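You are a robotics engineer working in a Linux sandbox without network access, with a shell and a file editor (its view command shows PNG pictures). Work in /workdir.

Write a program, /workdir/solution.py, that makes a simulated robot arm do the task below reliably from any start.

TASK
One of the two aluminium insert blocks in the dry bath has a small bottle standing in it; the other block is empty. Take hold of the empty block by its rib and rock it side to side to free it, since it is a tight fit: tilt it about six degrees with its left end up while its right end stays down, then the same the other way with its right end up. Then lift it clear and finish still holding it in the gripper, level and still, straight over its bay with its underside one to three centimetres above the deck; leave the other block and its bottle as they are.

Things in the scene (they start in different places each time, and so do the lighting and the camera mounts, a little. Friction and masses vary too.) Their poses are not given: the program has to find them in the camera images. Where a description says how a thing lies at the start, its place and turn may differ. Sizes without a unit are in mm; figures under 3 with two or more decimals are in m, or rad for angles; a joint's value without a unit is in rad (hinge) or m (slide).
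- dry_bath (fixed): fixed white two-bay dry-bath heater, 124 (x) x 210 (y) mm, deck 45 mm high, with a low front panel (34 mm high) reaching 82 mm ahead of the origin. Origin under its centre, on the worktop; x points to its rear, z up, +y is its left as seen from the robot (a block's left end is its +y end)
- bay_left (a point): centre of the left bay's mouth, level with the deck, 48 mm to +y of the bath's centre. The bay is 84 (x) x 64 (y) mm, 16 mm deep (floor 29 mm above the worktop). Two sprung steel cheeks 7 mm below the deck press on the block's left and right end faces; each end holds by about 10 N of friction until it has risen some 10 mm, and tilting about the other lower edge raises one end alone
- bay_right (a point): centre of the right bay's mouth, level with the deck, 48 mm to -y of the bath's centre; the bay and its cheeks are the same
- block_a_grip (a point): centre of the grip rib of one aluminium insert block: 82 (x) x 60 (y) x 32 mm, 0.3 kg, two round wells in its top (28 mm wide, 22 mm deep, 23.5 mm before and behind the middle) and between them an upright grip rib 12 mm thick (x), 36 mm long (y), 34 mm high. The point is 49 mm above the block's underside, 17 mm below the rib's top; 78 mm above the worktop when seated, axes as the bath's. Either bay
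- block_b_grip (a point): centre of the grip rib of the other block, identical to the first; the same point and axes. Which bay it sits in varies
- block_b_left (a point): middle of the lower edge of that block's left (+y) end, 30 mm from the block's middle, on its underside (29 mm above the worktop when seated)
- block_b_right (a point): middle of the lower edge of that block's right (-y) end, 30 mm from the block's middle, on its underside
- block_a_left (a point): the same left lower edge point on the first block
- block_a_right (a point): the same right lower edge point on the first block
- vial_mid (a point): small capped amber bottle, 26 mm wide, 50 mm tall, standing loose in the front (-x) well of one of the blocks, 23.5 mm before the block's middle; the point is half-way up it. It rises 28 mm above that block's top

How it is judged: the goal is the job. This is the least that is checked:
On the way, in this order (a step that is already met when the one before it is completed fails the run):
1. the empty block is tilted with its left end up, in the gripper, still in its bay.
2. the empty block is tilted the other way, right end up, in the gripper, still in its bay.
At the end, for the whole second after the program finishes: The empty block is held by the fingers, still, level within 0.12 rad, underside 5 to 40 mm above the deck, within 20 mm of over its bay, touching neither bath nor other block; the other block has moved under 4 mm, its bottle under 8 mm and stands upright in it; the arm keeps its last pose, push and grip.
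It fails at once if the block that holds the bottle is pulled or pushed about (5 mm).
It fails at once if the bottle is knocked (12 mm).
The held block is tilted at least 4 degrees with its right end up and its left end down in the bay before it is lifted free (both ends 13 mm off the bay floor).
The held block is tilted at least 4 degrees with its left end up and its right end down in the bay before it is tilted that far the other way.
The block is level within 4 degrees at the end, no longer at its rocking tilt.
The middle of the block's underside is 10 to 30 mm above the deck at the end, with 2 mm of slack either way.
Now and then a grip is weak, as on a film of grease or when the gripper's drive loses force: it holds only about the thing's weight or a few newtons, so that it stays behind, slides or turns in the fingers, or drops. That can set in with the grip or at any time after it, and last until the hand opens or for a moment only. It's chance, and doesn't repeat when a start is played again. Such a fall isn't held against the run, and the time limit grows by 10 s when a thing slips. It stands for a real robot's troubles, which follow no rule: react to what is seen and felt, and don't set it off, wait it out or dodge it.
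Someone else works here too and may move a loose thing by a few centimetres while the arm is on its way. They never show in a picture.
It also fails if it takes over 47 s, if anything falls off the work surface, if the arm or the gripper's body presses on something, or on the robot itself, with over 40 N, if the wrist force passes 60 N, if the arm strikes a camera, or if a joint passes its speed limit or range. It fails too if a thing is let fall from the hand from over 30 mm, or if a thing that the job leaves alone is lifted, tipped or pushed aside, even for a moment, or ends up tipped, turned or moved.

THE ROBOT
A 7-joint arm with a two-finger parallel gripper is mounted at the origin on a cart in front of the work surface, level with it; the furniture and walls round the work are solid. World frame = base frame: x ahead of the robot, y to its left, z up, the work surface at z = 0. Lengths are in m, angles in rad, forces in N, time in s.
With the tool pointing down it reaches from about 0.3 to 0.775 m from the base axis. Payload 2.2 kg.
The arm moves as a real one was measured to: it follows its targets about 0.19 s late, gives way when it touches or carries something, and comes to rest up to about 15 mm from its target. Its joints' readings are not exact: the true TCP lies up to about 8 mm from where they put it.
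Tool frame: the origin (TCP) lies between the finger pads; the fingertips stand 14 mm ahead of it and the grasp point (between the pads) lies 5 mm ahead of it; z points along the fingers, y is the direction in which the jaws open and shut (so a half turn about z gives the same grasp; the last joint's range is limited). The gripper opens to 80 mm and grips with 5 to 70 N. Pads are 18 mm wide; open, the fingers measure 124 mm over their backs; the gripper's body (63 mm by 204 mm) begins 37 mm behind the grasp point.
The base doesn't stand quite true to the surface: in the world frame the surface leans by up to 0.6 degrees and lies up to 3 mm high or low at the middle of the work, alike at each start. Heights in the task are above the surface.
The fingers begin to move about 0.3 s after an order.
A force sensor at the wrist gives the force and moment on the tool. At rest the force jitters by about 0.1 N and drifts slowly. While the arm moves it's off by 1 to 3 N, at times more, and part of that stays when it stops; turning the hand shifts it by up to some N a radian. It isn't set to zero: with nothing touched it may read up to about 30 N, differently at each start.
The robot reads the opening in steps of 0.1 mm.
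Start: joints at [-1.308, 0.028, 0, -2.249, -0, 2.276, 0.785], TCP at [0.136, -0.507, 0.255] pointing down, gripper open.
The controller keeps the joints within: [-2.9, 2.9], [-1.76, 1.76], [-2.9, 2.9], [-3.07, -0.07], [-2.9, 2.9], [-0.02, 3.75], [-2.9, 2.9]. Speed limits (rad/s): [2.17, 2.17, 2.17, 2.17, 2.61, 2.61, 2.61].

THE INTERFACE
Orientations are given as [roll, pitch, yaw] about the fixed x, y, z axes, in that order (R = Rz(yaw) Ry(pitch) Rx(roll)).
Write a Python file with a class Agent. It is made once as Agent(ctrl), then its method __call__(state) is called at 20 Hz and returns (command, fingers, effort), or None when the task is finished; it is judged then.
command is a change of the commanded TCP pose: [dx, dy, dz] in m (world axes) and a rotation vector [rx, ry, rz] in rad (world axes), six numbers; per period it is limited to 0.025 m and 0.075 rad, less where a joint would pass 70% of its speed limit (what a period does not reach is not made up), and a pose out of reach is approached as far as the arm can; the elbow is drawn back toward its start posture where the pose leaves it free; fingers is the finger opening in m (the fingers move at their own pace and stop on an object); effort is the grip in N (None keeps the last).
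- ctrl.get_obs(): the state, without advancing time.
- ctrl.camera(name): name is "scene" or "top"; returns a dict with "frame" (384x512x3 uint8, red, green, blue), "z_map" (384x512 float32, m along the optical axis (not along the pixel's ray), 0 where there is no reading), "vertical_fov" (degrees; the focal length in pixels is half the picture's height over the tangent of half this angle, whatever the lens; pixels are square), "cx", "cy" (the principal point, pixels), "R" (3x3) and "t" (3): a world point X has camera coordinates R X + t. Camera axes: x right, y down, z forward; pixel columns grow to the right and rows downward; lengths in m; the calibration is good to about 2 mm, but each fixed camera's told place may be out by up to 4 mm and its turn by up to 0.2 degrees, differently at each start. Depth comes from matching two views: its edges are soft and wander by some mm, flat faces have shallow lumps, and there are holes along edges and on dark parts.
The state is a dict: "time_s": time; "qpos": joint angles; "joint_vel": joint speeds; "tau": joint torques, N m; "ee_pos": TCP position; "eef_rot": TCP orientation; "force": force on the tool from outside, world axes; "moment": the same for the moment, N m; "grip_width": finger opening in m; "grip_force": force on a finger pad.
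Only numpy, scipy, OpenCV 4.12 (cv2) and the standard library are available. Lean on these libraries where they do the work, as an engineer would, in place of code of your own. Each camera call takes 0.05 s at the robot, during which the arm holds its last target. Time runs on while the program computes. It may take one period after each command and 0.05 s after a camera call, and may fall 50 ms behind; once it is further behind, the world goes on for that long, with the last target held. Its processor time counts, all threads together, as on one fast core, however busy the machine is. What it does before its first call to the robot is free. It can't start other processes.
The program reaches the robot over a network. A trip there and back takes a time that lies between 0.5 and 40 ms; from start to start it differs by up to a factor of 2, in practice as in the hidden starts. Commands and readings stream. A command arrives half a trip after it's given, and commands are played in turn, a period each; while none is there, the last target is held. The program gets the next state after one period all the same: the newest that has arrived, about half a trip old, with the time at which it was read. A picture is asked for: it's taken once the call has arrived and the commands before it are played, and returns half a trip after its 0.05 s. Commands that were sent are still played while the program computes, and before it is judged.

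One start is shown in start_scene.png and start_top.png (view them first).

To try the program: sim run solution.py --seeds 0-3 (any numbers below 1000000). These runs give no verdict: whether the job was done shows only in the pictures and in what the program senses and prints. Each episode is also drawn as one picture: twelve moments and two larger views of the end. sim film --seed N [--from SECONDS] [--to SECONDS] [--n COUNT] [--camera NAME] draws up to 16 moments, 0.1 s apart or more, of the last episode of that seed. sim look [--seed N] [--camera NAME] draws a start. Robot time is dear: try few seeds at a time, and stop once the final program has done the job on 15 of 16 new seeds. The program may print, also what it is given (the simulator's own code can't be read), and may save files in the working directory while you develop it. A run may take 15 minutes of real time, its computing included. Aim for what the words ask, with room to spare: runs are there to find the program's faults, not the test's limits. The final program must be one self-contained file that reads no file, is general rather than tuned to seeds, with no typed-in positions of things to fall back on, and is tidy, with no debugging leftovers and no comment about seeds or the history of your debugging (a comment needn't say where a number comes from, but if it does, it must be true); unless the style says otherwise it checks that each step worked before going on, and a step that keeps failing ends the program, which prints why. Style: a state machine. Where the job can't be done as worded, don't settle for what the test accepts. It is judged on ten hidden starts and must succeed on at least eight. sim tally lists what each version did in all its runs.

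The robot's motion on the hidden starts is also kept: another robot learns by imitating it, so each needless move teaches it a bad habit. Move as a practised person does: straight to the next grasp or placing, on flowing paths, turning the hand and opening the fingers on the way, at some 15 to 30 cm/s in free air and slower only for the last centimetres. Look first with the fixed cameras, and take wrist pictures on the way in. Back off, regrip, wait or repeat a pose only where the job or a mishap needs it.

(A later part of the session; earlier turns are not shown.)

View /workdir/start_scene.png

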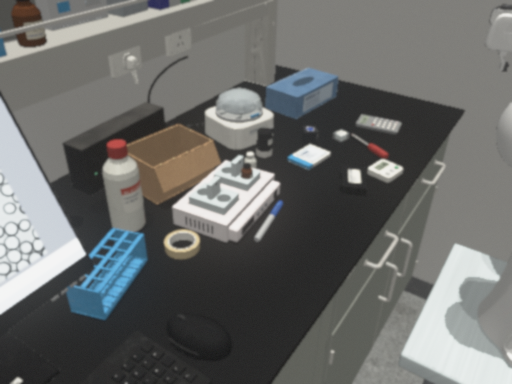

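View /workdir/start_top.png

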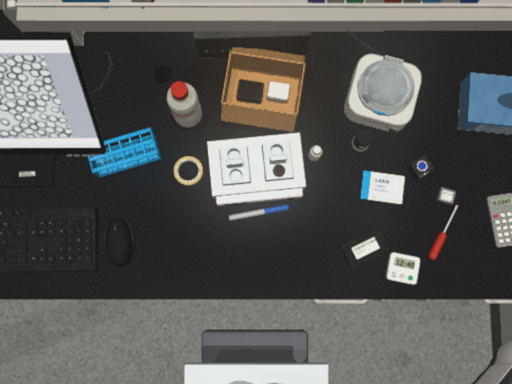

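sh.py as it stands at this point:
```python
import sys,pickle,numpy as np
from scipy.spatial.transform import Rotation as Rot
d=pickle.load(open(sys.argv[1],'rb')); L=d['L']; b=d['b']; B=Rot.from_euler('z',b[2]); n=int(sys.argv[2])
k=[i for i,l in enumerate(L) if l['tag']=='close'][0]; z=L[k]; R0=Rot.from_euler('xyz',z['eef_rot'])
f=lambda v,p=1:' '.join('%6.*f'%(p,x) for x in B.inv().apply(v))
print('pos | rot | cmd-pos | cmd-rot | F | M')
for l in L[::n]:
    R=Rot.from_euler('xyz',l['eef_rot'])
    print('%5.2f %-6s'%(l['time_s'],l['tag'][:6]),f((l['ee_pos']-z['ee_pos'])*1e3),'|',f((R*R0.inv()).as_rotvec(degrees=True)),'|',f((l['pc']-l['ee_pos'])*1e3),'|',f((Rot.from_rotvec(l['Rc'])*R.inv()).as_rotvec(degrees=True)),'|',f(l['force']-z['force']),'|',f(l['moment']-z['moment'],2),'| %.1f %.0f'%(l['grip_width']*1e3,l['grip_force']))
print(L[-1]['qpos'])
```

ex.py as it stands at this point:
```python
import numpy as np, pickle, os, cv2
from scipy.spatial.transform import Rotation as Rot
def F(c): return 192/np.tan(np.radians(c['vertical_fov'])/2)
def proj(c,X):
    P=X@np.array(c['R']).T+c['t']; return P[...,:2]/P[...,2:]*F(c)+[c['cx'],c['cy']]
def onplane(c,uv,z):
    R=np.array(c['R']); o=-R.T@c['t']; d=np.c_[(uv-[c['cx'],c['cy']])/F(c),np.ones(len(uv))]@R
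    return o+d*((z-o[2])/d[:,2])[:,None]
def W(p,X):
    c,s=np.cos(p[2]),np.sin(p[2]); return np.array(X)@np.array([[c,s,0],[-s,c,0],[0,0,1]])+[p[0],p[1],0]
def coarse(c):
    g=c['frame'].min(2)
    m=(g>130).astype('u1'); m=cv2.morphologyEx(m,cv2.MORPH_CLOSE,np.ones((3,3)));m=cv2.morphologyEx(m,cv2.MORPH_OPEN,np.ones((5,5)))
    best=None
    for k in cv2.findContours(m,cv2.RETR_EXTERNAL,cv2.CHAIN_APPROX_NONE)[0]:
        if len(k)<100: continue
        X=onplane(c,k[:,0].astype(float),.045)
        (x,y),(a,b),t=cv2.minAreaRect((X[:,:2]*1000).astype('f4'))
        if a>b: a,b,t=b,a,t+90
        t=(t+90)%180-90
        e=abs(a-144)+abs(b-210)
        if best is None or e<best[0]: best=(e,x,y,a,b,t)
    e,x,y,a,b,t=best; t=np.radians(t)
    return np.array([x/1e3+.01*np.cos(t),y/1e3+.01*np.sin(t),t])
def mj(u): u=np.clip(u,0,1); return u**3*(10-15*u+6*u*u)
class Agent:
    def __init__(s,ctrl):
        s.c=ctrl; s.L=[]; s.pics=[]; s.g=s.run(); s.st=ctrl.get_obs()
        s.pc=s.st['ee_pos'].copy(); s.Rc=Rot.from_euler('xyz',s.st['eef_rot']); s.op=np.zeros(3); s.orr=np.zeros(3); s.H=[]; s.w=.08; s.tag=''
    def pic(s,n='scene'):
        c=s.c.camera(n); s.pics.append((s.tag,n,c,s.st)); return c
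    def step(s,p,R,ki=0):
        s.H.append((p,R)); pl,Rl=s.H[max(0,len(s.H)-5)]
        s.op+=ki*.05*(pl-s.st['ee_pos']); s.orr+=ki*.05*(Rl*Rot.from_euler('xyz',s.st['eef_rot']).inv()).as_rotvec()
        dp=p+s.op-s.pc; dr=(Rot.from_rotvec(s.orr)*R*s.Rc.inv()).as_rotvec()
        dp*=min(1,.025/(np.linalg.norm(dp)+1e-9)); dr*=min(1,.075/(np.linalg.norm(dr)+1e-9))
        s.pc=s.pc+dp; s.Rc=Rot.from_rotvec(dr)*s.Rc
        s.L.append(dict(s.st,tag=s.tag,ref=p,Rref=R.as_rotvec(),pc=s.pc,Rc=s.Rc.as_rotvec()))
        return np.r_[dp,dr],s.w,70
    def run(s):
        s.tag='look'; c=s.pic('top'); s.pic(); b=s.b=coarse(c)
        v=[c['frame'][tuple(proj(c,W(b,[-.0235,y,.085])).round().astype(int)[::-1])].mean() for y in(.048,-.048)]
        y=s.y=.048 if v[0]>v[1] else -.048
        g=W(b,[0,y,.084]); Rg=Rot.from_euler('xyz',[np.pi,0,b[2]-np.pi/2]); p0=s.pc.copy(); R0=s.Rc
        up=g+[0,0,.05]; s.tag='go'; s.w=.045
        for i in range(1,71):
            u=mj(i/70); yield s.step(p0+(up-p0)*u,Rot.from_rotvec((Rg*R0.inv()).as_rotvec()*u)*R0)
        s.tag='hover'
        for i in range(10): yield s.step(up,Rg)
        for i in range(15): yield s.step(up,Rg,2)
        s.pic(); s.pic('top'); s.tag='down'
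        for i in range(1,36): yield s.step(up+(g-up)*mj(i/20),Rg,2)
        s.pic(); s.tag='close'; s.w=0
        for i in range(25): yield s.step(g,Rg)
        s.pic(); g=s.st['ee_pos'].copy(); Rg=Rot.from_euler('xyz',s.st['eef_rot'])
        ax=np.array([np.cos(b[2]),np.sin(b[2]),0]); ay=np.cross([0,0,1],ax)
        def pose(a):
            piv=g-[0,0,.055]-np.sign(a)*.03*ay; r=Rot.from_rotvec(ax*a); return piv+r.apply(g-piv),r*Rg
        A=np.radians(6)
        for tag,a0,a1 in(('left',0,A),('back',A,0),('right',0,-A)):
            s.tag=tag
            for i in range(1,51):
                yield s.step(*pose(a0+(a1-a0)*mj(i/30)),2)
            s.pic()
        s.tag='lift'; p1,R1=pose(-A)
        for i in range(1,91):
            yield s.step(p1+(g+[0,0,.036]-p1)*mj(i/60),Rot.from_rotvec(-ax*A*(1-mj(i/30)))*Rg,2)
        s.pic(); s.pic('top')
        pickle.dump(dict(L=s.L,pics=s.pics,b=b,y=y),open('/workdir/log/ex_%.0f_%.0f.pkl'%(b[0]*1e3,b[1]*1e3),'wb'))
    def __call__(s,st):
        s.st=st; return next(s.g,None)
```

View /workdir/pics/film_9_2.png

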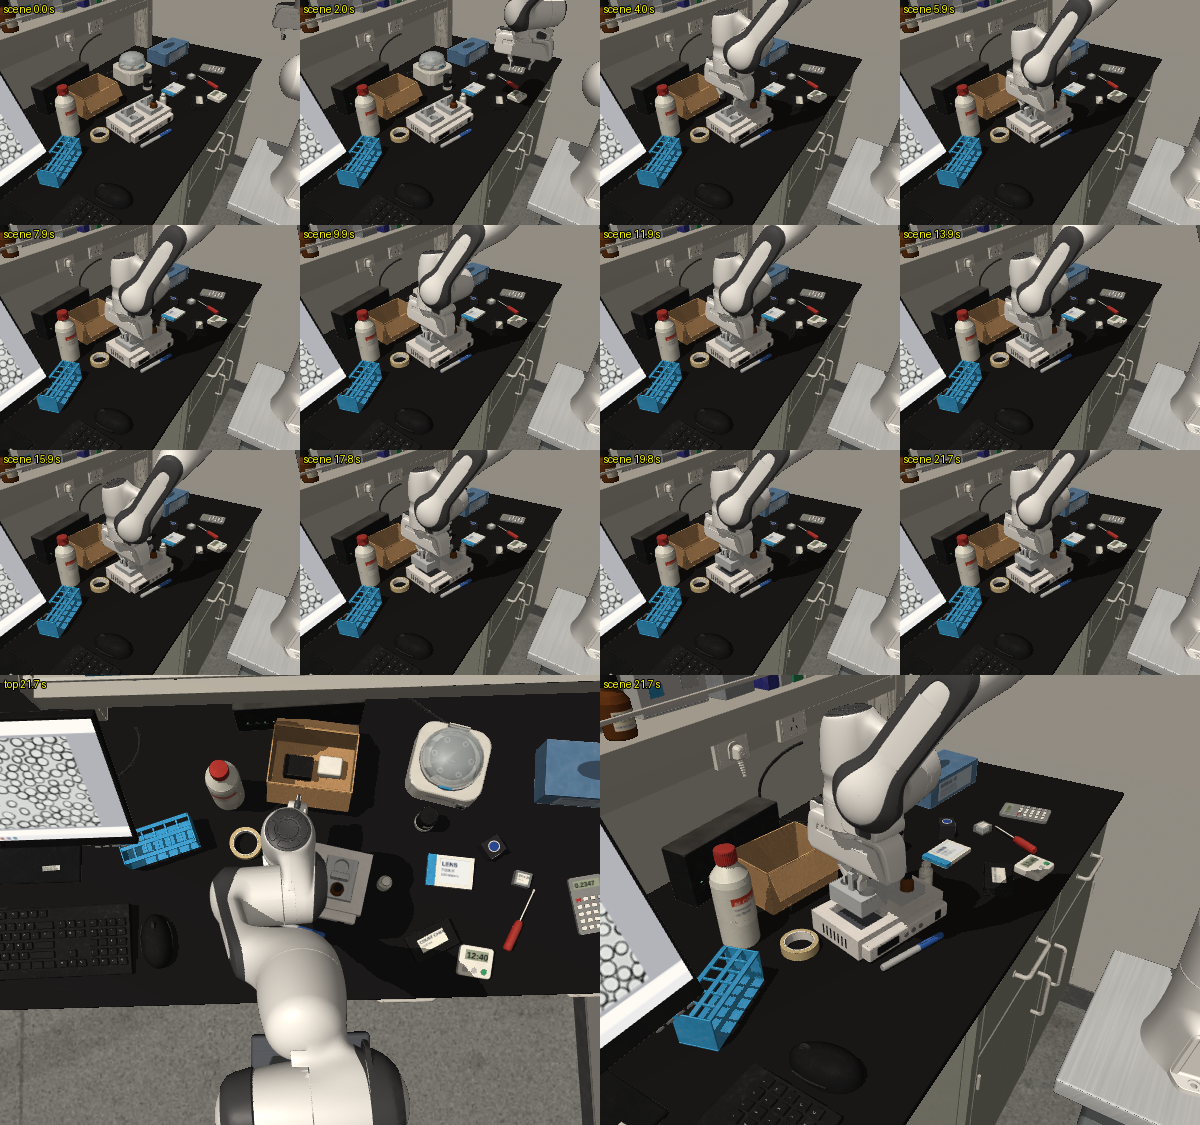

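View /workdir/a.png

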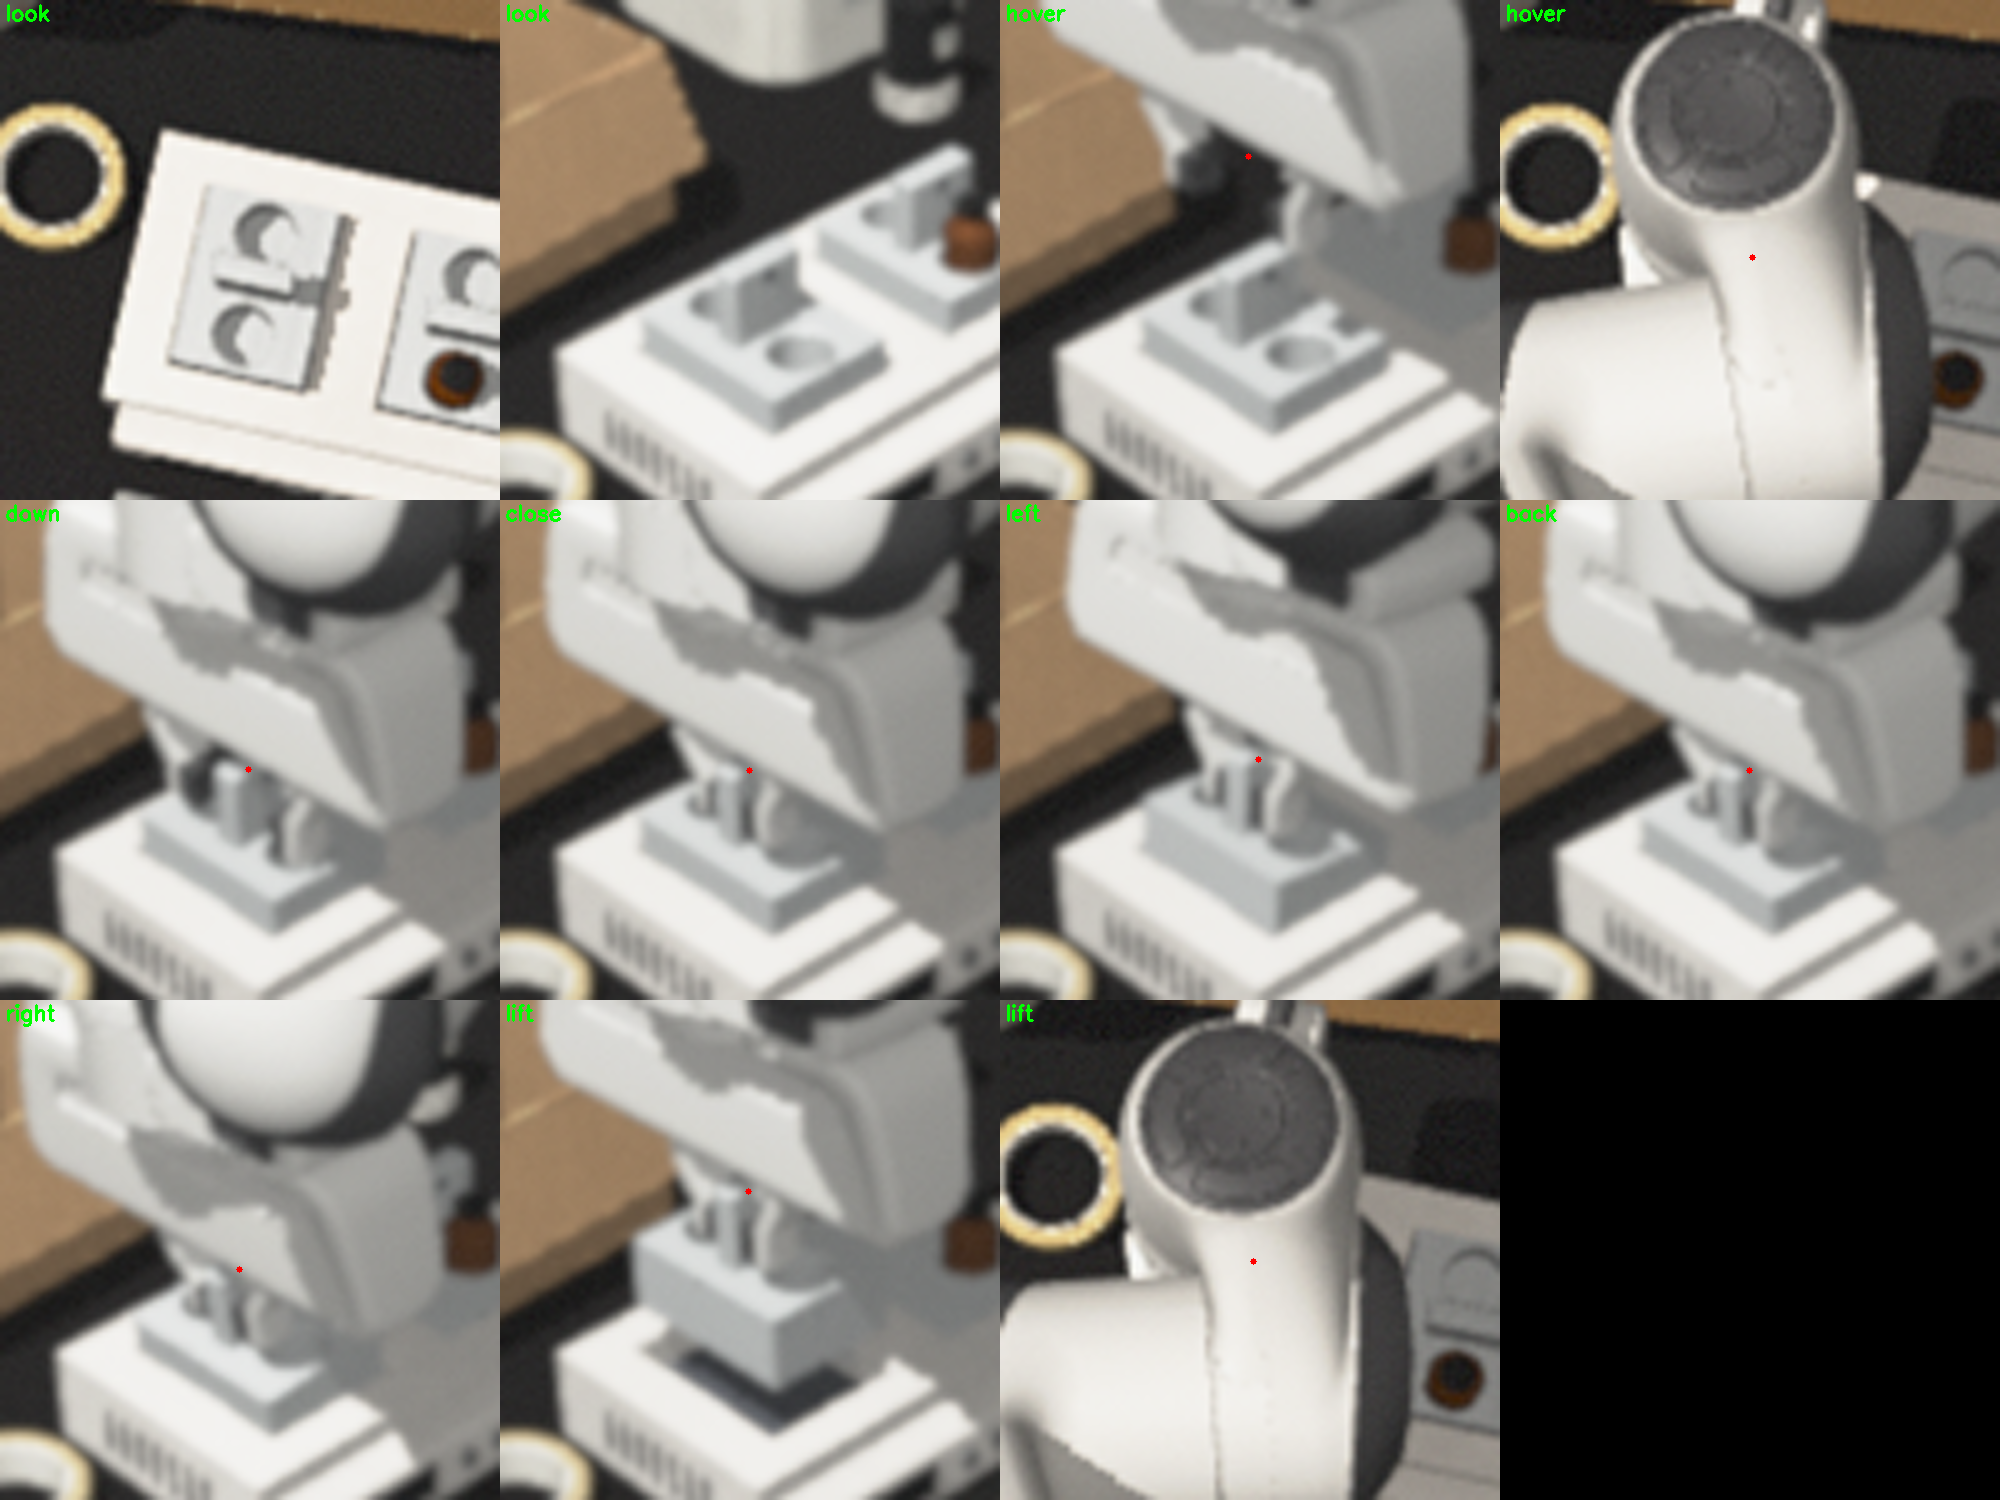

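```bash
cd /workdir; python - <<'E'
s=open('ex.py').read()
a=s.index("    def step("); b=s.index("    def __call__")
new='''    def step(s,p,R,k=(0,0,0),kr=(0,0,0)):
        s.H.append((p,R)); pl,Rl=s.H[max(0,len(s.H)-6)]
        B=Rot.from_euler('z',s.b[2])
        e=B.apply(k*B.inv().apply(pl-s.st['ee_pos'])); er=B.apply(kr*B.inv().apply((Rl*Rot.from_euler('xyz',s.st['eef_rot']).inv()).as_rotvec()))
        s.op+=3*.05*e; s.orr+=3*.05*er
        dp=p+s.op+.6*e-s.pc; dr=(Rot.from_rotvec(s.orr+.6*er)*R*s.Rc.inv()).as_rotvec()
        dp*=min(1,.025/(np.linalg.norm(dp)+1e-9)); dr*=min(1,.075/(np.linalg.norm(dr)+1e-9))
        s.pc=s.pc+dp; s.Rc=Rot.from_rotvec(dr)*s.Rc
        s.L.append(dict(s.st,tag=s.tag,ref=p,Rref=R.as_rotvec(),pc=s.pc,Rc=s.Rc.as_rotvec()))
        return np.r_[dp,dr],s.w,70
    def run(s):
        s.tag='look'; c=s.pic('top'); s.pic(); b=s.b=coarse(c)
        v=[c['frame'][tuple(proj(c,W(b,[-.0235,y,.085])).round().astype(int)[::-1])].mean() for y in(.048,-.048)]
        y=s.y=.048 if v[0]>v[1] else -.048
        g=W(b,[0,y,.085]); yaw=b[2]-np.pi/2
        if np.arctan2(g[1],g[0])-yaw+.785>2.7: yaw+=np.pi
        Rg=Rot.from_euler('xyz',[np.pi,0,yaw]); p0=s.pc.copy(); y0=s.st['eef_rot'][2]
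        up=g+[0,0,.055]; s.tag='go'; s.w=.056
        n=int((np.linalg.norm(up-p0)/.28+.8)*20); vel=np.convolve(np.ones(n-16),np.hanning(18)[1:-1]); U=np.cumsum(vel)/vel.sum()
        one=np.ones(3)
        for i in range(n+22):
            u=U[min(i,len(U)-1)]; d=mj((i-n+10)/24); k=one*np.clip((i-n+8)/8,0,1)
            if d>0: s.tag='down'
            yield s.step(p0+(up-p0)*u+(g-up)*d,Rot.from_euler('xyz',[np.pi,0,y0+(yaw-y0)*u]),k,k)
        s.pic(); s.tag='close'; s.w=0
        for i in range(18): yield s.step(g,Rg,one*(i<11),one*(i<11))
        s.pic(); g=s.st['ee_pos'].copy(); Rg=Rot.from_euler('xyz',s.st['eef_rot']); s.op+=s.H[-1][0]-g; s.H=[]
        ax=np.array([np.cos(b[2]),np.sin(b[2]),0]); ay=np.cross([0,0,1],ax)
        def pose(a):
            piv=g-[0,0,.053]-np.sign(a)*.03*ay; r=Rot.from_rotvec(ax*a); return piv+r.apply(g-piv)-[0,0,.0005],r*Rg
        A=np.radians(6)
        for tag,a0,a1,m in(('left',0,A,20),('right',A,-A,34)):
            s.tag=tag
            for i in range(1,m+9):
                yield s.step(*pose(a0+(a1-a0)*mj(i/m)),np.array([0,0,1]),one)
            s.pic()
        s.tag='lift'; p1,R1=pose(-A)
        for i in range(1,66):
            free=s.st['ee_pos'][2]-g[2]>.017
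            yield s.step(p1+(g-p1)*mj(i/20)+np.array([0,0,.036])*mj(i/40),Rot.from_rotvec(-ax*A*(1-mj(i/20)))*Rg,np.array([free,free,1]),one)
            if i in(22,30): s.pic()
        s.pic()
        pickle.dump(dict(L=s.L,pics=s.pics,b=b,y=y),open('/workdir/log/ex2_%.0f_%.0f.pkl'%(b[0]*1e3,b[1]*1e3),'wb'))
'''
open('ex.py','w').write(s[:a]+new+s[b:])
E
sim run ex.py --seeds 4-7; ls log; for f in log/ex2_46* log/ex2_48*; do python sh.py $f 3 | tail -n +20; done
```

```text
seed 4: ran (13.89 s)
  peaks (forces smoothed over 0.04 s; joint_speed as a share of its limit): {'wrist_N': 9.83, 'joint_speed': 0.23}
seed 5: ran (14.04 s)
  peaks (forces smoothed over 0.04 s; joint_speed as a share of its limit): {'wrist_N': 9.43, 'joint_speed': 0.28}
seed 6: ran (13.45 s)
  peaks (forces smoothed over 0.04 s; joint_speed as a share of its limit): {'wrist_N': 8.79, 'joint_speed': 0.37}
seed 7: ran (13.65 s)
  peaks (forces smoothed over 0.04 s; joint_speed as a share of its limit): {'wrist_N': 10.04, 'joint_speed': 0.31}
seed 4 drawn, picture: /workdir/pics/film_13_4.png
seed 5 drawn, picture: /workdir/pics/film_13_5.png
seed 6 drawn, picture: /workdir/pics/film_13_6.png
seed 7 drawn, picture: /workdir/pics/film_13_7.png
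4 run
ex2_460_107.pkl
ex2_486_-7.pkl
ex2_542_4.pkl
ex2_543_15.pkl
ex_547_-13.pkl
 2.82 go      -49.6 -140.6   85.9 |   -0.3   -0.5  -32.0 |   26.3   66.6  -18.0 |    0.6    0.5   15.5 |   -0.7   -0.4    1.7 |  -0.01   0.09  -0.04 | 56.0 0
 2.97 go      -38.4 -101.5   80.5 |   -0.3   -0.5  -23.3 |   25.5   63.2  -18.4 |    0.7    0.6   14.5 |    0.5   -1.0    1.1 |  -0.01   0.05  -0.01 | 56.0 0
 3.12 down    -27.4  -63.5   74.8 |   -0.3   -0.5  -15.0 |   21.7   49.9  -16.7 |    0.6    0.5   11.6 |   -1.5   -1.0    0.2 |   0.01   0.05   0.02 | 56.0 0
 3.27 down    -17.8  -30.5   68.6 |    0.0   -0.4   -8.3 |   17.0   28.5  -15.9 |    0.3    0.6    7.7 |   -1.5    0.5    2.4 |   0.06   0.01   0.01 | 56.0 0
 3.42 down    -11.1   -8.5   62.1 |    0.4   -0.1   -3.9 |   14.1    8.8  -18.3 |   -0.2    0.5    4.6 |   -2.0   -0.0   -0.1 |   0.07  -0.01  -0.00 | 56.0 0
 3.57 down     -5.8   -0.9   54.2 |    0.4    0.3   -1.5 |   10.4    1.0  -21.2 |   -0.2   -0.2    2.6 |    0.2    0.1    0.2 |   0.03  -0.02   0.00 | 56.0 0
 3.72 down     -1.5   -1.3   44.4 |    0.2    0.6   -0.5 |    4.3    2.7  -23.3 |    0.2   -0.8    1.3 |    0.5    0.5   -0.1 |  -0.02  -0.02   0.00 | 56.0 0
 3.87 down      0.1   -1.7   32.6 |    0.3    0.4   -0.0 |    1.0    4.1  -23.2 |   -0.0   -0.6    0.4 |    0.8   -0.3   -0.9 |  -0.04  -0.02  -0.01 | 56.0 0
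 4.02 down     -1.0   -0.7   20.2 |    0.4    0.4    0.4 |    2.1    3.0  -19.0 |   -0.3   -0.8   -0.6 |    0.6    0.3   -0.3 |  -0.02  -0.03   0.00 | 56.0 0
 4.17 down     -2.5   -0.0    9.1 |    0.4    0.4    0.3 |    4.8    2.1  -11.0 |   -0.2   -1.0   -0.7 |   -0.3   -0.3   -0.0 |  -0.00  -0.01  -0.01 | 56.0 0
 4.32 down     -2.9   -0.1    1.8 |    0.3    0.4   -0.0 |    5.9    2.3   -3.1 |   -0.1   -1.1   -0.4 |   -0.5   -0.4    0.0 |  -0.02   0.01  -0.02 | 56.0 0
 4.47 down     -1.4   -0.3   -0.3 |    0.2    0.3   -0.1 |    3.7    2.7   -0.3 |    0.1   -0.9   -0.5 |   -0.4    0.5    0.0 |  -0.00  -0.00  -0.00 | 56.0 0
 4.62 down     -0.1   -0.1    0.0 |    0.0    0.0   -0.0 |    1.1    2.5   -0.4 |    0.4   -0.6   -0.7 |    0.0    0.0    0.1 |  -0.02  -0.02  -0.01 | 56.0 0
 4.83 close    -0.1    0.2   -0.3 |   -0.1   -0.1    0.1 |    0.4    1.9    0.5 |    0.8   -0.3   -1.1 |   -0.2   -0.1   -0.1 |   0.01  -0.01  -0.01 | 56.0 0
 4.98 close    -0.3    0.5   -0.4 |   -0.0   -0.0   -0.2 |   -0.1    1.4    1.3 |    0.9   -0.3   -0.7 |   -0.5   -0.1   -0.0 |   0.00   0.01  -0.01 | 56.0 0
 5.13 close    -0.4    0.8   -0.5 |    0.1    0.1   -0.7 |   -0.5    0.7    2.1 |    0.8   -0.4    0.2 |   -0.0   -0.0    0.1 |  -0.01  -0.00  -0.01 | 50.6 0
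 5.28 close    -0.5    1.1   -0.7 |    0.1    0.1   -0.9 |    0.1    0.5    1.9 |    0.6   -0.5    0.3 |   -0.2   -0.1    0.1 |  -0.01   0.01  -0.01 | 36.1 0
 5.43 close    -0.6    1.3   -0.9 |    0.2    0.1   -0.9 |    0.1    0.3    2.1 |    0.6   -0.5    0.2 |   -0.2   -0.2   -0.1 |  -0.02  -0.00  -0.01 | 21.2 0
 5.58 close     1.8    1.0   -0.2 |    0.3   -0.3   -1.1 |   -2.3    0.5    1.4 |    0.5   -0.1    0.4 |    1.3    0.6   -2.4 |   0.12  -0.26  -0.05 | 11.6 70
 5.80 left      1.8    1.2   -0.5 |    0.3   -0.3   -1.1 |   -2.2    0.2    0.9 |    0.7   -0.5   -0.2 |    0.3   -0.6    1.7 |  -0.09  -0.13  -0.03 | 11.6 70
 5.95 left      1.9    1.3   -0.6 |    0.3   -0.3   -1.3 |   -2.3   -0.6    1.4 |    1.6   -0.4    0.1 |   -0.9   -1.4    3.3 |  -0.29   0.21   0.07 | 11.6 70
 6.10 left      2.0    1.2   -0.6 |    0.6   -0.2   -1.3 |   -2.5   -2.0    2.2 |    2.8   -0.6    0.4 |   -0.6   -1.6    1.4 |  -0.53   0.15   0.08 | 11.6 70
 6.25 left      2.3    0.8   -0.6 |    1.4   -0.0   -1.3 |   -2.7   -3.1    3.4 |    3.8   -0.9    0.3 |   -2.0   -1.4    3.7 |  -0.74   0.57   0.03 | 11.6 70
 6.40 left      2.2   -0.5    0.2 |    2.9   -0.1   -1.2 |   -2.6   -3.1    3.4 |    3.8   -0.9    0.3 |   -1.4   -2.0    2.4 |  -0.92   0.40   0.01 | 11.6 70
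 6.55 left      2.1   -2.0    1.1 |    4.7   -0.1   -1.2 |   -2.5   -2.1    2.9 |    2.7   -0.9    0.3 |   -1.5   -1.8    2.6 |  -0.78   0.48   0.02 | 11.6 70
 6.70 left      2.0   -3.0    1.7 |    5.9   -0.1   -1.1 |   -2.5   -1.1    2.3 |    1.5   -0.9    0.2 |   -1.4   -1.1    2.7 |  -0.71   0.41   0.02 | 11.6 70
 6.85 left      2.0   -3.3    1.9 |    6.3   -0.1   -1.1 |   -2.5   -0.8    2.2 |    1.1   -0.9    0.2 |   -1.0   -1.2    2.1 |  -0.72   0.39  -0.00 | 11.6 70
 7.00 left      2.0   -3.4    1.9 |    6.4   -0.1   -1.1 |   -2.5   -0.7    2.2 |    0.8   -1.0    0.2 |   -1.1   -1.3    2.2 |  -0.79   0.40  -0.01 | 11.6 70
 7.21 right     2.0   -3.4    1.9 |    6.5   -0.1   -1.1 |   -2.5   -0.7    2.2 |    0.7   -1.0    0.2 |   -1.3   -1.4    2.0 |  -0.77   0.37   0.01 | 11.6 70
 7.36 right     2.0   -3.4    1.9 |    6.5   -0.1   -1.1 |   -2.5   -0.4    2.1 |    0.3   -1.1    0.2 |   -1.2   -1.4    2.0 |  -0.77   0.40  -0.01 | 11.6 70
 7.51 right     2.0   -3.4    1.9 |    6.4   -0.1   -1.1 |   -2.4    0.3    1.8 |   -0.5   -1.1    0.2 |   -1.2   -1.5    2.3 |  -0.78   0.39  -0.03 | 11.6 70
 7.66 right     1.9   -3.3    1.9 |    6.2   -0.2   -1.0 |   -2.4    1.5    1.1 |   -1.8   -0.9   -0.1 |   -1.7   -1.9    3.0 |  -0.70   0.53  -0.09 | 11.6 70
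 7.81 right     1.6   -2.9    1.9 |    5.6   -0.5   -0.9 |   -2.1    2.6   -0.0 |   -3.5   -0.4   -0.2 |   -0.9   -1.3    3.0 |  -0.47   0.38  -0.11 | 11.6 70
 7.96 right     1.1   -1.5    1.5 |    4.3   -1.1   -0.9 |   -1.6    3.1   -1.2 |   -4.4    0.8   -0.2 |   -0.5   -1.6    3.6 |  -0.54   0.28  -0.13 | 11.6 70
 8.11 right     0.6   -0.2    1.4 |    2.4   -1.2   -1.0 |   -1.1    3.6   -1.2 |   -4.8    1.3   -0.2 |    2.7   -0.7   -2.6 |  -0.08  -0.59  -0.14 | 11.6 70
 8.26 right     0.8    1.2    0.8 |    0.3   -0.8   -1.0 |   -1.3    3.8   -0.3 |   -4.7    1.0   -0.2 |    2.7    0.0   -2.4 |  -0.01  -0.65  -0.07 | 11.6 70
 8.41 right     1.3    2.7    0.3 |   -1.7   -0.5   -1.0 |   -1.7    3.6    1.5 |   -4.1    0.6   -0.2 |    2.1   -0.7   -1.5 |   0.04  -0.47  -0.04 | 11.6 70
 8.56 right     1.4    4.1    1.0 |   -3.4   -0.4   -1.1 |   -1.9    2.9    1.3 |   -3.3    0.5   -0.0 |    2.5    0.0   -2.0 |   0.13  -0.55  -0.02 | 11.6 70
 8.71 right     1.4    5.1    1.5 |   -4.6   -0.4   -1.1 |   -1.9    2.2    0.9 |   -2.5    0.6    0.0 |    2.7   -1.0   -1.5 |   0.18  -0.52  -0.02 | 11.6 70
 8.86 right     1.5    5.6    1.7 |   -5.3   -0.4   -1.1 |   -2.0    1.7    0.8 |   -2.0    0.6    0.0 |    1.7   -0.7   -1.4 |   0.23  -0.45  -0.02 | 11.6 70
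 9.01 right     1.5    5.8    1.8 |   -5.5   -0.4   -1.1 |   -2.0    1.5    0.8 |   -1.7    0.5    0.1 |    1.6   -0.6   -1.4 |   0.30  -0.44  -0.01 | 11.6 70
 9.16 right     1.6    5.8    1.8 |   -5.6   -0.4   -1.1 |   -2.0    1.4    0.9 |   -1.6    0.6    0.0 |    1.6   -0.4   -1.3 |   0.34  -0.42  -0.03 | 11.6 70
 9.37 lift      1.6    5.9    1.8 |   -5.7   -0.4   -1.1 |   -2.0    1.3    1.0 |   -1.5    0.6   -0.0 |    1.6   -0.3   -1.3 |   0.36  -0.40  -0.04 | 11.6 70
 9.52 lift      1.6    5.9    1.9 |   -5.7   -0.4   -1.1 |   -2.0    0.8    1.4 |   -0.9    0.7   -0.0 |    1.5   -0.3   -1.4 |   0.38  -0.39  -0.06 | 11.6 70
 9.67 lift      1.6    5.9    1.9 |   -5.7   -0.4   -1.1 |   -2.0   -0.4    2.5 |    0.5    0.7   -0.0 |    1.5   -0.1   -1.3 |   0.43  -0.33  -0.07 | 11.6 70
 9.82 lift      1.6    5.9    1.9 |   -5.7   -0.4   -1.2 |   -2.0   -2.0    5.0 |    2.9    0.7    0.1 |    1.3   -0.0   -1.4 |   0.43  -0.36  -0.01 | 11.6 70
 9.97 lift      1.9    5.5    1.8 |   -5.0    0.1   -1.4 |   -2.4   -3.0    9.7 |    4.8   -0.1    0.6 |    0.2   -0.2   -2.7 |   0.05  -0.23   0.08 | 11.6 70
10.12 lift      2.5    4.0    1.3 |   -3.1    0.7   -1.3 |   -3.0   -2.3   17.9 |    4.3   -1.3    0.6 |   -0.5   -0.2   -2.6 |  -0.08   0.12   0.02 | 11.6 70
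10.27 lift      2.4    2.3    2.1 |   -1.2    0.6   -1.2 |   -2.9   -0.8   26.8 |    2.6   -1.7    0.5 |    0.2   -0.3   -8.5 |   0.16  -0.15   0.00 | 11.6 70
10.42 lift      2.1    1.7    4.6 |   -0.3    0.4   -1.2 |   -2.6   -0.1   34.7 |    1.9   -1.6    0.4 |    0.2    0.5   -9.5 |   0.11  -0.14  -0.03 | 11.6 70
10.62 lift      3.8    2.5   17.1 |    0.4   -0.6   -1.1 |   -5.8   -1.9   24.5 |    0.9   -0.1    0.4 |   -0.3   -0.0   -4.2 |  -0.08   0.05  -0.04 | 11.6 70
10.78 lift      5.8    4.1   28.6 |    0.9   -1.4   -1.1 |  -10.7   -5.7   11.5 |   -0.1    1.7    0.4 |    0.4    0.2   -2.9 |  -0.01  -0.00  -0.05 | 11.6 70
10.98 lift      1.4    1.7   31.1 |    0.4   -0.6   -1.1 |   -4.5   -2.6   11.0 |    0.5    0.8    0.3 |   -0.7    0.0   -2.8 |  -0.04   0.05  -0.02 | 11.6 70
11.13 lift      0.1    1.0   30.2 |    0.3   -0.4   -1.1 |   -1.7   -1.5   16.2 |    0.6    0.5    0.3 |   -0.0    0.1   -3.4 |   0.00  -0.02  -0.01 | 11.6 70
11.28 lift      0.5    1.3   31.6 |    0.4   -0.5   -1.1 |   -1.8   -1.9   17.1 |    0.4    0.7    0.3 |   -0.7    0.2   -3.9 |  -0.02   0.01  -0.02 | 11.6 70
11.43 lift      0.6    1.2   34.5 |    0.4   -0.5   -1.1 |   -1.5   -1.9   13.8 |    0.4    0.8    0.3 |   -0.7   -0.2   -3.0 |  -0.03   0.01  -0.03 | 11.6 70
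11.58 lift      0.5    1.1   36.8 |    0.4   -0.4   -1.1 |   -0.7   -1.7   10.0 |    0.4    0.8    0.3 |   -0.2    0.2   -3.3 |  -0.01   0.02  -0.01 | 11.6 70
11.73 lift      0.4    1.1   37.1 |    0.4   -0.4   -1.1 |   -0.1   -1.6    9.0 |    0.3    0.8    0.3 |   -0.3   -0.1   -3.4 |  -0.02   0.00  -0.02 | 11.6 70
11.88 lift      0.3    1.0   37.0 |    0.4   -0.4   -1.1 |    0.7   -1.5    8.5 |    0.3    0.8    0.3 |   -0.4   -0.2   -3.3 |  -0.03   0.01  -0.01 | 11.6 70
12.03 lift      0.2    1.0   37.0 |    0.4   -0.3   -1.1 |    1.5   -1.3    8.0 |    0.3    0.8    0.3 |   -0.4   -0.1   -3.3 |  -0.02   0.01  -0.00 | 11.6 70
12.18 lift      0.2    1.0   37.0 |    0.4   -0.3   -1.1 |    2.2   -1.2    7.4 |    0.3    0.8    0.3 |   -0.3   -0.2   -3.4 |  -0.02   0.01  -0.03 | 11.6 70
12.33 lift      0.2    0.9   36.9 |    0.4   -0.3   -1.1 |    2.9   -0.9    6.9 |    0.3    0.9    0.3 |   -0.6   -0.1   -3.3 |  -0.02   0.03  -0.01 | 11.6 70
12.48 lift      0.4    0.5   36.9 |    0.4   -0.3   -1.1 |    3.3   -0.2    6.3 |    0.3    0.9    0.3 |   -0.3   -0.0   -3.6 |  -0.01  -0.00  -0.04 | 11.6 70
12.63 lift      0.5    0.3   36.9 |    0.4   -0.3   -1.1 |    3.7    0.5    5.7 |    0.3    0.9    0.3 |   -0.4   -0.3   -3.5 |  -0.03   0.01  -0.01 | 11.6 70
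[ 0.29041474  0.22053992  0.0246452  -2.42056652 -0.01711698  2.64828123
 -0.26364251]
 2.82 down    -13.6   -3.4   62.7 |    0.5    0.4    1.0 |   17.3    1.3  -17.6 |   -0.4   -0.8   -1.5 |    0.2    0.3    1.1 |   0.08  -0.04   0.02 | 56.0 0
 2.97 down     -5.9    1.1   55.5 |    0.5    0.3    0.3 |   11.3   -3.7  -21.9 |   -0.6   -0.9   -0.9 |   -0.0    0.1   -0.3 |   0.02  -0.05   0.00 | 56.0 0
 3.12 down     -2.0   -1.4   45.4 |    0.4    0.1   -0.1 |    6.3    1.1  -23.8 |   -0.5   -0.7   -0.2 |    0.4    0.4    0.8 |  -0.03  -0.02   0.01 | 56.0 0
 3.27 down     -1.5   -2.3   32.8 |    0.4    0.1   -0.2 |    5.5    3.6  -22.2 |   -0.5   -0.7   -0.1 |    0.0   -0.7    0.6 |  -0.03  -0.02   0.02 | 56.0 0
 3.42 down     -2.3    0.1   20.4 |    0.4    0.1   -0.1 |    7.0    0.3  -17.7 |   -0.6   -0.9   -0.2 |   -0.2    0.8    0.8 |  -0.01   0.00   0.02 | 56.0 0
 3.57 down     -2.3    1.7   10.1 |    0.4    0.1   -0.0 |    7.5   -2.7  -11.0 |   -0.7   -0.9   -0.3 |    0.1   -0.4   -0.5 |  -0.00  -0.01   0.03 | 56.0 0
 3.72 down     -1.5    0.8    3.3 |    0.3    0.1   -0.1 |    6.4   -1.7   -4.0 |   -0.7   -1.0   -0.2 |    0.1    0.1   -0.4 |   0.00   0.01   0.02 | 56.0 0
 3.87 down     -0.5   -0.6    0.3 |    0.2    0.1   -0.2 |    4.8    0.6   -0.1 |   -0.5   -1.1    0.0 |    0.2   -0.0   -0.6 |  -0.02  -0.00   0.02 | 56.0 0
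 4.02 down     -0.1   -0.4    0.1 |    0.0    0.0   -0.1 |    3.5    0.7    1.0 |   -0.2   -1.0   -0.1 |    0.3   -0.1   -0.3 |  -0.01  -0.01   0.00 | 56.0 0
 4.22 close     0.1    0.7   -0.2 |   -0.1   -0.0    0.1 |    2.7   -1.0    2.3 |    0.2   -1.0   -0.5 |    0.5    0.1    0.1 |   0.01  -0.01   0.03 | 56.0 0
 4.38 close     0.1    0.3   -0.4 |   -0.1   -0.0   -0.0 |    2.1   -0.5    3.4 |    0.4   -1.0   -0.3 |    0.4    0.5    0.0 |  -0.00  -0.01   0.04 | 56.0 0
 4.53 close     0.1   -0.1   -0.5 |   -0.0   -0.0   -0.5 |    1.4    0.2    4.5 |    0.3   -1.1    0.5 |    0.2   -0.4    0.0 |  -0.01  -0.00   0.02 | 50.6 0
 4.67 close     0.1    0.4   -0.6 |    0.1    0.0   -0.4 |    1.8   -0.4    4.0 |    0.1   -1.1    0.4 |    0.2   -0.2    0.3 |  -0.00  -0.01   0.02 | 36.1 0
 4.83 close     0.2    0.6   -0.8 |    0.2    0.0   -0.3 |    1.7   -0.7    4.2 |    0.1   -1.1    0.2 |    0.2    0.1   -0.0 |   0.01   0.01   0.02 | 21.2 0
 4.97 close    -0.0    0.5   -1.0 |    0.1    0.0   -0.5 |    1.9   -0.5    4.4 |    0.1   -1.1    0.4 |   -0.4   -0.1    1.1 |   0.01   0.12  -0.05 | 11.6 70
 5.18 left     -0.0    0.5   -1.0 |    0.1    0.0   -0.5 |    1.9   -0.7    3.5 |    0.2   -1.0    0.0 |   -0.5   -0.1    0.9 |   0.03   0.11   0.00 | 11.6 70
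 5.33 left     -0.0    0.5   -1.0 |    0.1    0.1   -0.7 |    1.9   -1.5    3.7 |    1.1   -1.0    0.3 |   -0.6   -0.3    0.9 |  -0.05   0.11   0.08 | 11.6 70
 5.48 left      0.0    0.5   -1.0 |    0.5    0.1   -0.7 |    1.9   -2.8    4.3 |    2.1   -1.1    0.4 |   -0.0   -0.5    1.2 |  -0.29   0.08   0.05 | 11.6 70
 5.63 left      0.2   -0.2   -0.6 |    1.4    0.1   -0.7 |    1.7   -3.7    4.6 |    3.0   -1.1    0.5 |   -2.8    0.9    3.1 |  -0.21   0.75  -0.01 | 11.6 70
 5.78 left      0.3   -1.4    0.1 |    2.8   -0.0   -0.7 |    1.7   -3.7    4.6 |    3.1   -0.9    0.6 |   -4.9    0.4    4.3 |  -0.33   1.08  -0.01 | 11.6 70
 5.93 left      0.2   -2.9    0.9 |    4.4   -0.2   -0.7 |    1.7   -2.8    3.9 |    2.2   -0.5    0.6 |   -4.7    1.5    5.2 |  -0.19   1.27   0.01 | 11.6 70
 6.08 left      0.1   -3.9    1.4 |    5.5   -0.4   -0.6 |    1.8   -1.8    3.3 |    1.2   -0.1    0.6 |   -4.0    1.2    5.5 |  -0.18   1.17  -0.00 | 11.6 70
 6.23 left     -0.0   -4.3    1.6 |    5.9   -0.4   -0.6 |    1.9   -1.5    3.1 |    0.9    0.2    0.6 |   -2.6    0.9    4.3 |  -0.36   0.92  -0.03 | 11.6 70
 6.38 left     -0.1   -4.3    1.6 |    6.1   -0.4   -0.6 |    2.0   -1.4    2.9 |    0.7    0.4    0.6 |   -2.0    0.2    4.0 |  -0.57   0.76  -0.05 | 11.6 70
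 6.59 right    -0.1   -4.4    1.7 |    6.1   -0.3   -0.5 |    2.0   -1.3    2.6 |    0.5    0.5    0.6 |   -1.2    0.2    2.7 |  -0.47   0.54  -0.05 | 11.6 70
 6.74 right    -0.1   -4.4    1.7 |    6.2   -0.3   -0.5 |    2.0   -1.0    2.3 |    0.2    0.6    0.6 |   -0.4    0.8    1.8 |  -0.39   0.38  -0.05 | 11.6 70
 6.89 right    -0.1   -4.5    1.7 |    6.2   -0.2   -0.5 |    2.0   -0.2    1.7 |   -0.6    0.6    0.6 |   -0.6    0.8    2.2 |  -0.28   0.39  -0.05 | 11.6 70
 7.04 right    -0.0   -4.4    1.7 |    6.0   -0.2   -0.4 |    1.9    1.0    0.8 |   -2.0    0.6    0.4 |   -2.5    0.5    5.3 |  -0.22   0.71  -0.09 | 11.6 70
 7.19 right     0.0   -4.0    1.5 |    5.5   -0.1   -0.3 |    1.9    2.1   -0.3 |   -3.7    0.6    0.2 |   -1.7    0.3    4.3 |  -0.15   0.60  -0.15 | 11.6 70
 7.34 right     0.1   -2.6    0.9 |    3.9    0.2   -0.3 |    1.8    2.6   -1.0 |   -4.4    0.1    0.1 |    0.2   -0.1    1.8 |  -0.19  -0.01  -0.18 | 11.6 70
 7.49 right     0.1   -0.7    0.1 |    1.8    0.4   -0.3 |    1.8    2.5    0.2 |   -4.2   -0.4   -0.0 |    2.6   -0.9   -2.5 |  -0.15  -0.54  -0.13 | 11.6 70
 7.64 right     0.1    0.9   -0.6 |   -0.3    0.5   -0.3 |    1.8    2.5    1.6 |   -3.9   -0.8   -0.0 |    2.0   -0.7   -1.8 |  -0.03  -0.37  -0.13 | 11.6 70
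 7.79 right     0.3    2.3    0.0 |   -2.2    0.4   -0.4 |    1.6    2.3    1.7 |   -3.4   -0.8   -0.1 |   -4.9   -1.1    6.0 |   0.14   1.05  -0.08 | 11.6 70
 7.94 right     0.3    3.8    0.7 |   -3.8    0.2   -0.4 |    1.6    1.6    1.3 |   -2.6   -0.6   -0.1 |   -4.7   -1.2    5.7 |   0.21   1.09  -0.11 | 11.6 70
 8.09 right     0.3    4.9    1.1 |   -5.0    0.0   -0.4 |    1.6    0.8    0.9 |   -1.8   -0.4   -0.1 |   -5.1   -1.5    5.6 |   0.20   1.16  -0.13 | 11.6 70
 8.24 right     0.3    5.4    1.4 |   -5.6   -0.1   -0.4 |    1.7    0.3    0.7 |   -1.2   -0.2   -0.1 |   -5.1   -1.0    5.8 |   0.22   1.23  -0.12 | 11.6 70
 8.39 right     0.3    5.6    1.5 |   -5.8   -0.1   -0.4 |    1.7    0.1    0.5 |   -1.0   -0.2   -0.1 |   -5.3   -0.7    6.1 |   0.30   1.27  -0.13 | 11.6 70
 8.54 right     0.3    5.6    1.5 |   -5.9   -0.1   -0.4 |    1.7    0.1    0.4 |   -1.0   -0.1   -0.2 |   -5.2   -0.8    5.9 |   0.32   1.26  -0.14 | 11.6 70
 8.76 lift      0.3    5.7    1.5 |   -5.9   -0.1   -0.4 |    1.7   -0.0    0.4 |   -0.8   -0.1   -0.2 |   -5.3   -0.7    5.9 |   0.34   1.28  -0.14 | 11.6 70
 8.91 lift      0.3    5.7    1.5 |   -5.9   -0.1   -0.4 |    1.7   -0.6    0.6 |   -0.2   -0.0   -0.3 |   -5.3   -0.6    6.0 |   0.35   1.28  -0.14 | 11.6 70
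 9.06 lift      0.3    5.7    1.5 |   -5.9   -0.1   -0.4 |    1.7   -1.8    1.6 |    1.2    0.0   -0.3 |   -5.4   -0.6    5.9 |   0.37   1.28  -0.15 | 11.6 70
 9.21 lift      0.3    5.5    1.5 |   -5.7   -0.1   -0.7 |    1.7   -3.2    4.0 |    3.3    0.0    0.2 |   -3.8   -0.8    4.4 |   0.28   0.94   0.02 | 11.6 70
 9.36 lift      0.1    4.3    1.4 |   -4.3    0.1   -0.8 |    1.8   -3.3    8.7 |    3.8   -0.3    0.5 |    2.3   -0.7   -3.9 |  -0.02  -0.38   0.03 | 11.6 70
 9.51 lift      0.2    2.5    1.4 |   -2.3    0.3   -0.8 |    1.7   -2.4   15.9 |    2.7   -0.7    0.6 |    0.5    0.2   -3.5 |   0.09  -0.15  -0.01 | 11.6 70
 9.66 lift      0.4    1.2    1.9 |   -0.8    0.3   -0.7 |    1.5   -1.3   24.9 |    1.4   -0.8    0.5 |   -1.6    0.6   -5.1 |   0.15   0.52  -0.07 | 11.6 70
 9.81 lift      0.4    0.6    2.9 |   -0.1    0.3   -0.7 |    1.5   -0.7   35.2 |    0.7   -1.0    0.6 |   -0.2    0.2   -8.2 |   0.12   0.10  -0.05 | 11.6 70
10.03 lift      1.6    0.5   11.9 |    0.1    0.2   -0.6 |    0.3   -0.5   32.1 |    0.5   -0.9    0.5 |   -2.4   -0.2   -4.4 |   0.05   0.80  -0.08 | 11.6 70
10.18 lift      4.3    0.1   24.6 |    0.0   -0.3   -0.5 |   -6.0    0.2   19.3 |    0.6    0.0    0.3 |    1.0   -0.2   -2.5 |  -0.00  -0.02   0.04 | 11.6 70
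10.39 lift      4.7   -0.0   34.5 |    0.0   -0.6   -0.5 |   -9.1    0.7    6.4 |    0.7    0.7    0.3 |   -0.1   -0.2   -3.1 |   0.00   0.02   0.04 | 11.6 70
10.54 lift      1.6    0.1   33.0 |    0.1   -0.2   -0.5 |   -5.3    0.6   10.7 |    0.6    0.3    0.3 |    0.7    0.6   -3.4 |   0.01   0.01   0.03 | 11.6 70
10.69 lift     -0.2    0.2   31.9 |    0.1   -0.0   -0.5 |   -2.5    0.6   14.9 |    0.6   -0.0    0.3 |    0.0   -0.1   -3.0 |  -0.00   0.02   0.02 | 11.6 70
10.84 lift      0.0    0.2   32.8 |    0.1   -0.1   -0.5 |   -2.9    0.8   15.1 |    0.6    0.1    0.3 |    0.4   -0.0   -3.1 |   0.00  -0.01   0.02 | 11.6 70
10.99 lift      0.1    0.2   34.7 |    0.1   -0.1   -0.5 |   -3.0    1.0   12.5 |    0.6    0.2    0.3 |    0.1    0.0   -3.0 |   0.01   0.00   0.02 | 11.6 70
11.14 lift      0.1    0.1   36.0 |    0.1   -0.1   -0.5 |   -3.1    1.2   10.1 |    0.6    0.2    0.3 |    0.4   -0.1   -2.8 |  -0.01   0.01   0.04 | 11.6 70
11.29 lift      0.1    0.1   36.1 |    0.1   -0.1   -0.5 |   -3.0    1.4    9.6 |    0.6    0.2    0.4 |    0.3   -0.1   -2.9 |   0.01  -0.02   0.03 | 11.6 70
11.44 lift     -0.0    0.2   36.0 |    0.1   -0.0   -0.5 |   -2.9    1.5    9.2 |    0.6    0.2    0.4 |    0.2   -0.1   -3.0 |  -0.00  -0.02   0.02 | 11.6 70
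11.59 lift     -0.0    0.2   36.0 |    0.1   -0.0   -0.5 |   -2.9    1.7    8.7 |    0.6    0.2    0.4 |    0.3   -0.1   -2.9 |  -0.01  -0.01   0.03 | 11.6 70
11.74 lift     -0.1    0.2   36.0 |    0.1   -0.0   -0.5 |   -2.8    1.9    8.3 |    0.6    0.3    0.4 |    0.4   -0.1   -3.0 |   0.01  -0.00   0.01 | 11.6 70
11.89 lift     -0.1    0.2   36.0 |    0.1   -0.0   -0.5 |   -2.7    2.0    7.8 |    0.6    0.3    0.4 |    0.3   -0.0   -3.1 |   0.00  -0.01   0.03 | 11.6 70
12.04 lift     -0.1    0.2   36.0 |    0.1   -0.0   -0.5 |   -2.7    2.2    7.4 |    0.5    0.3    0.4 |    0.3   -0.0   -3.0 |  -0.01  -0.01   0.03 | 11.6 70
[-0.14303719  0.20711114  0.02905494 -2.44554798 -0.01652451  2.65137378
  2.33876973]
```

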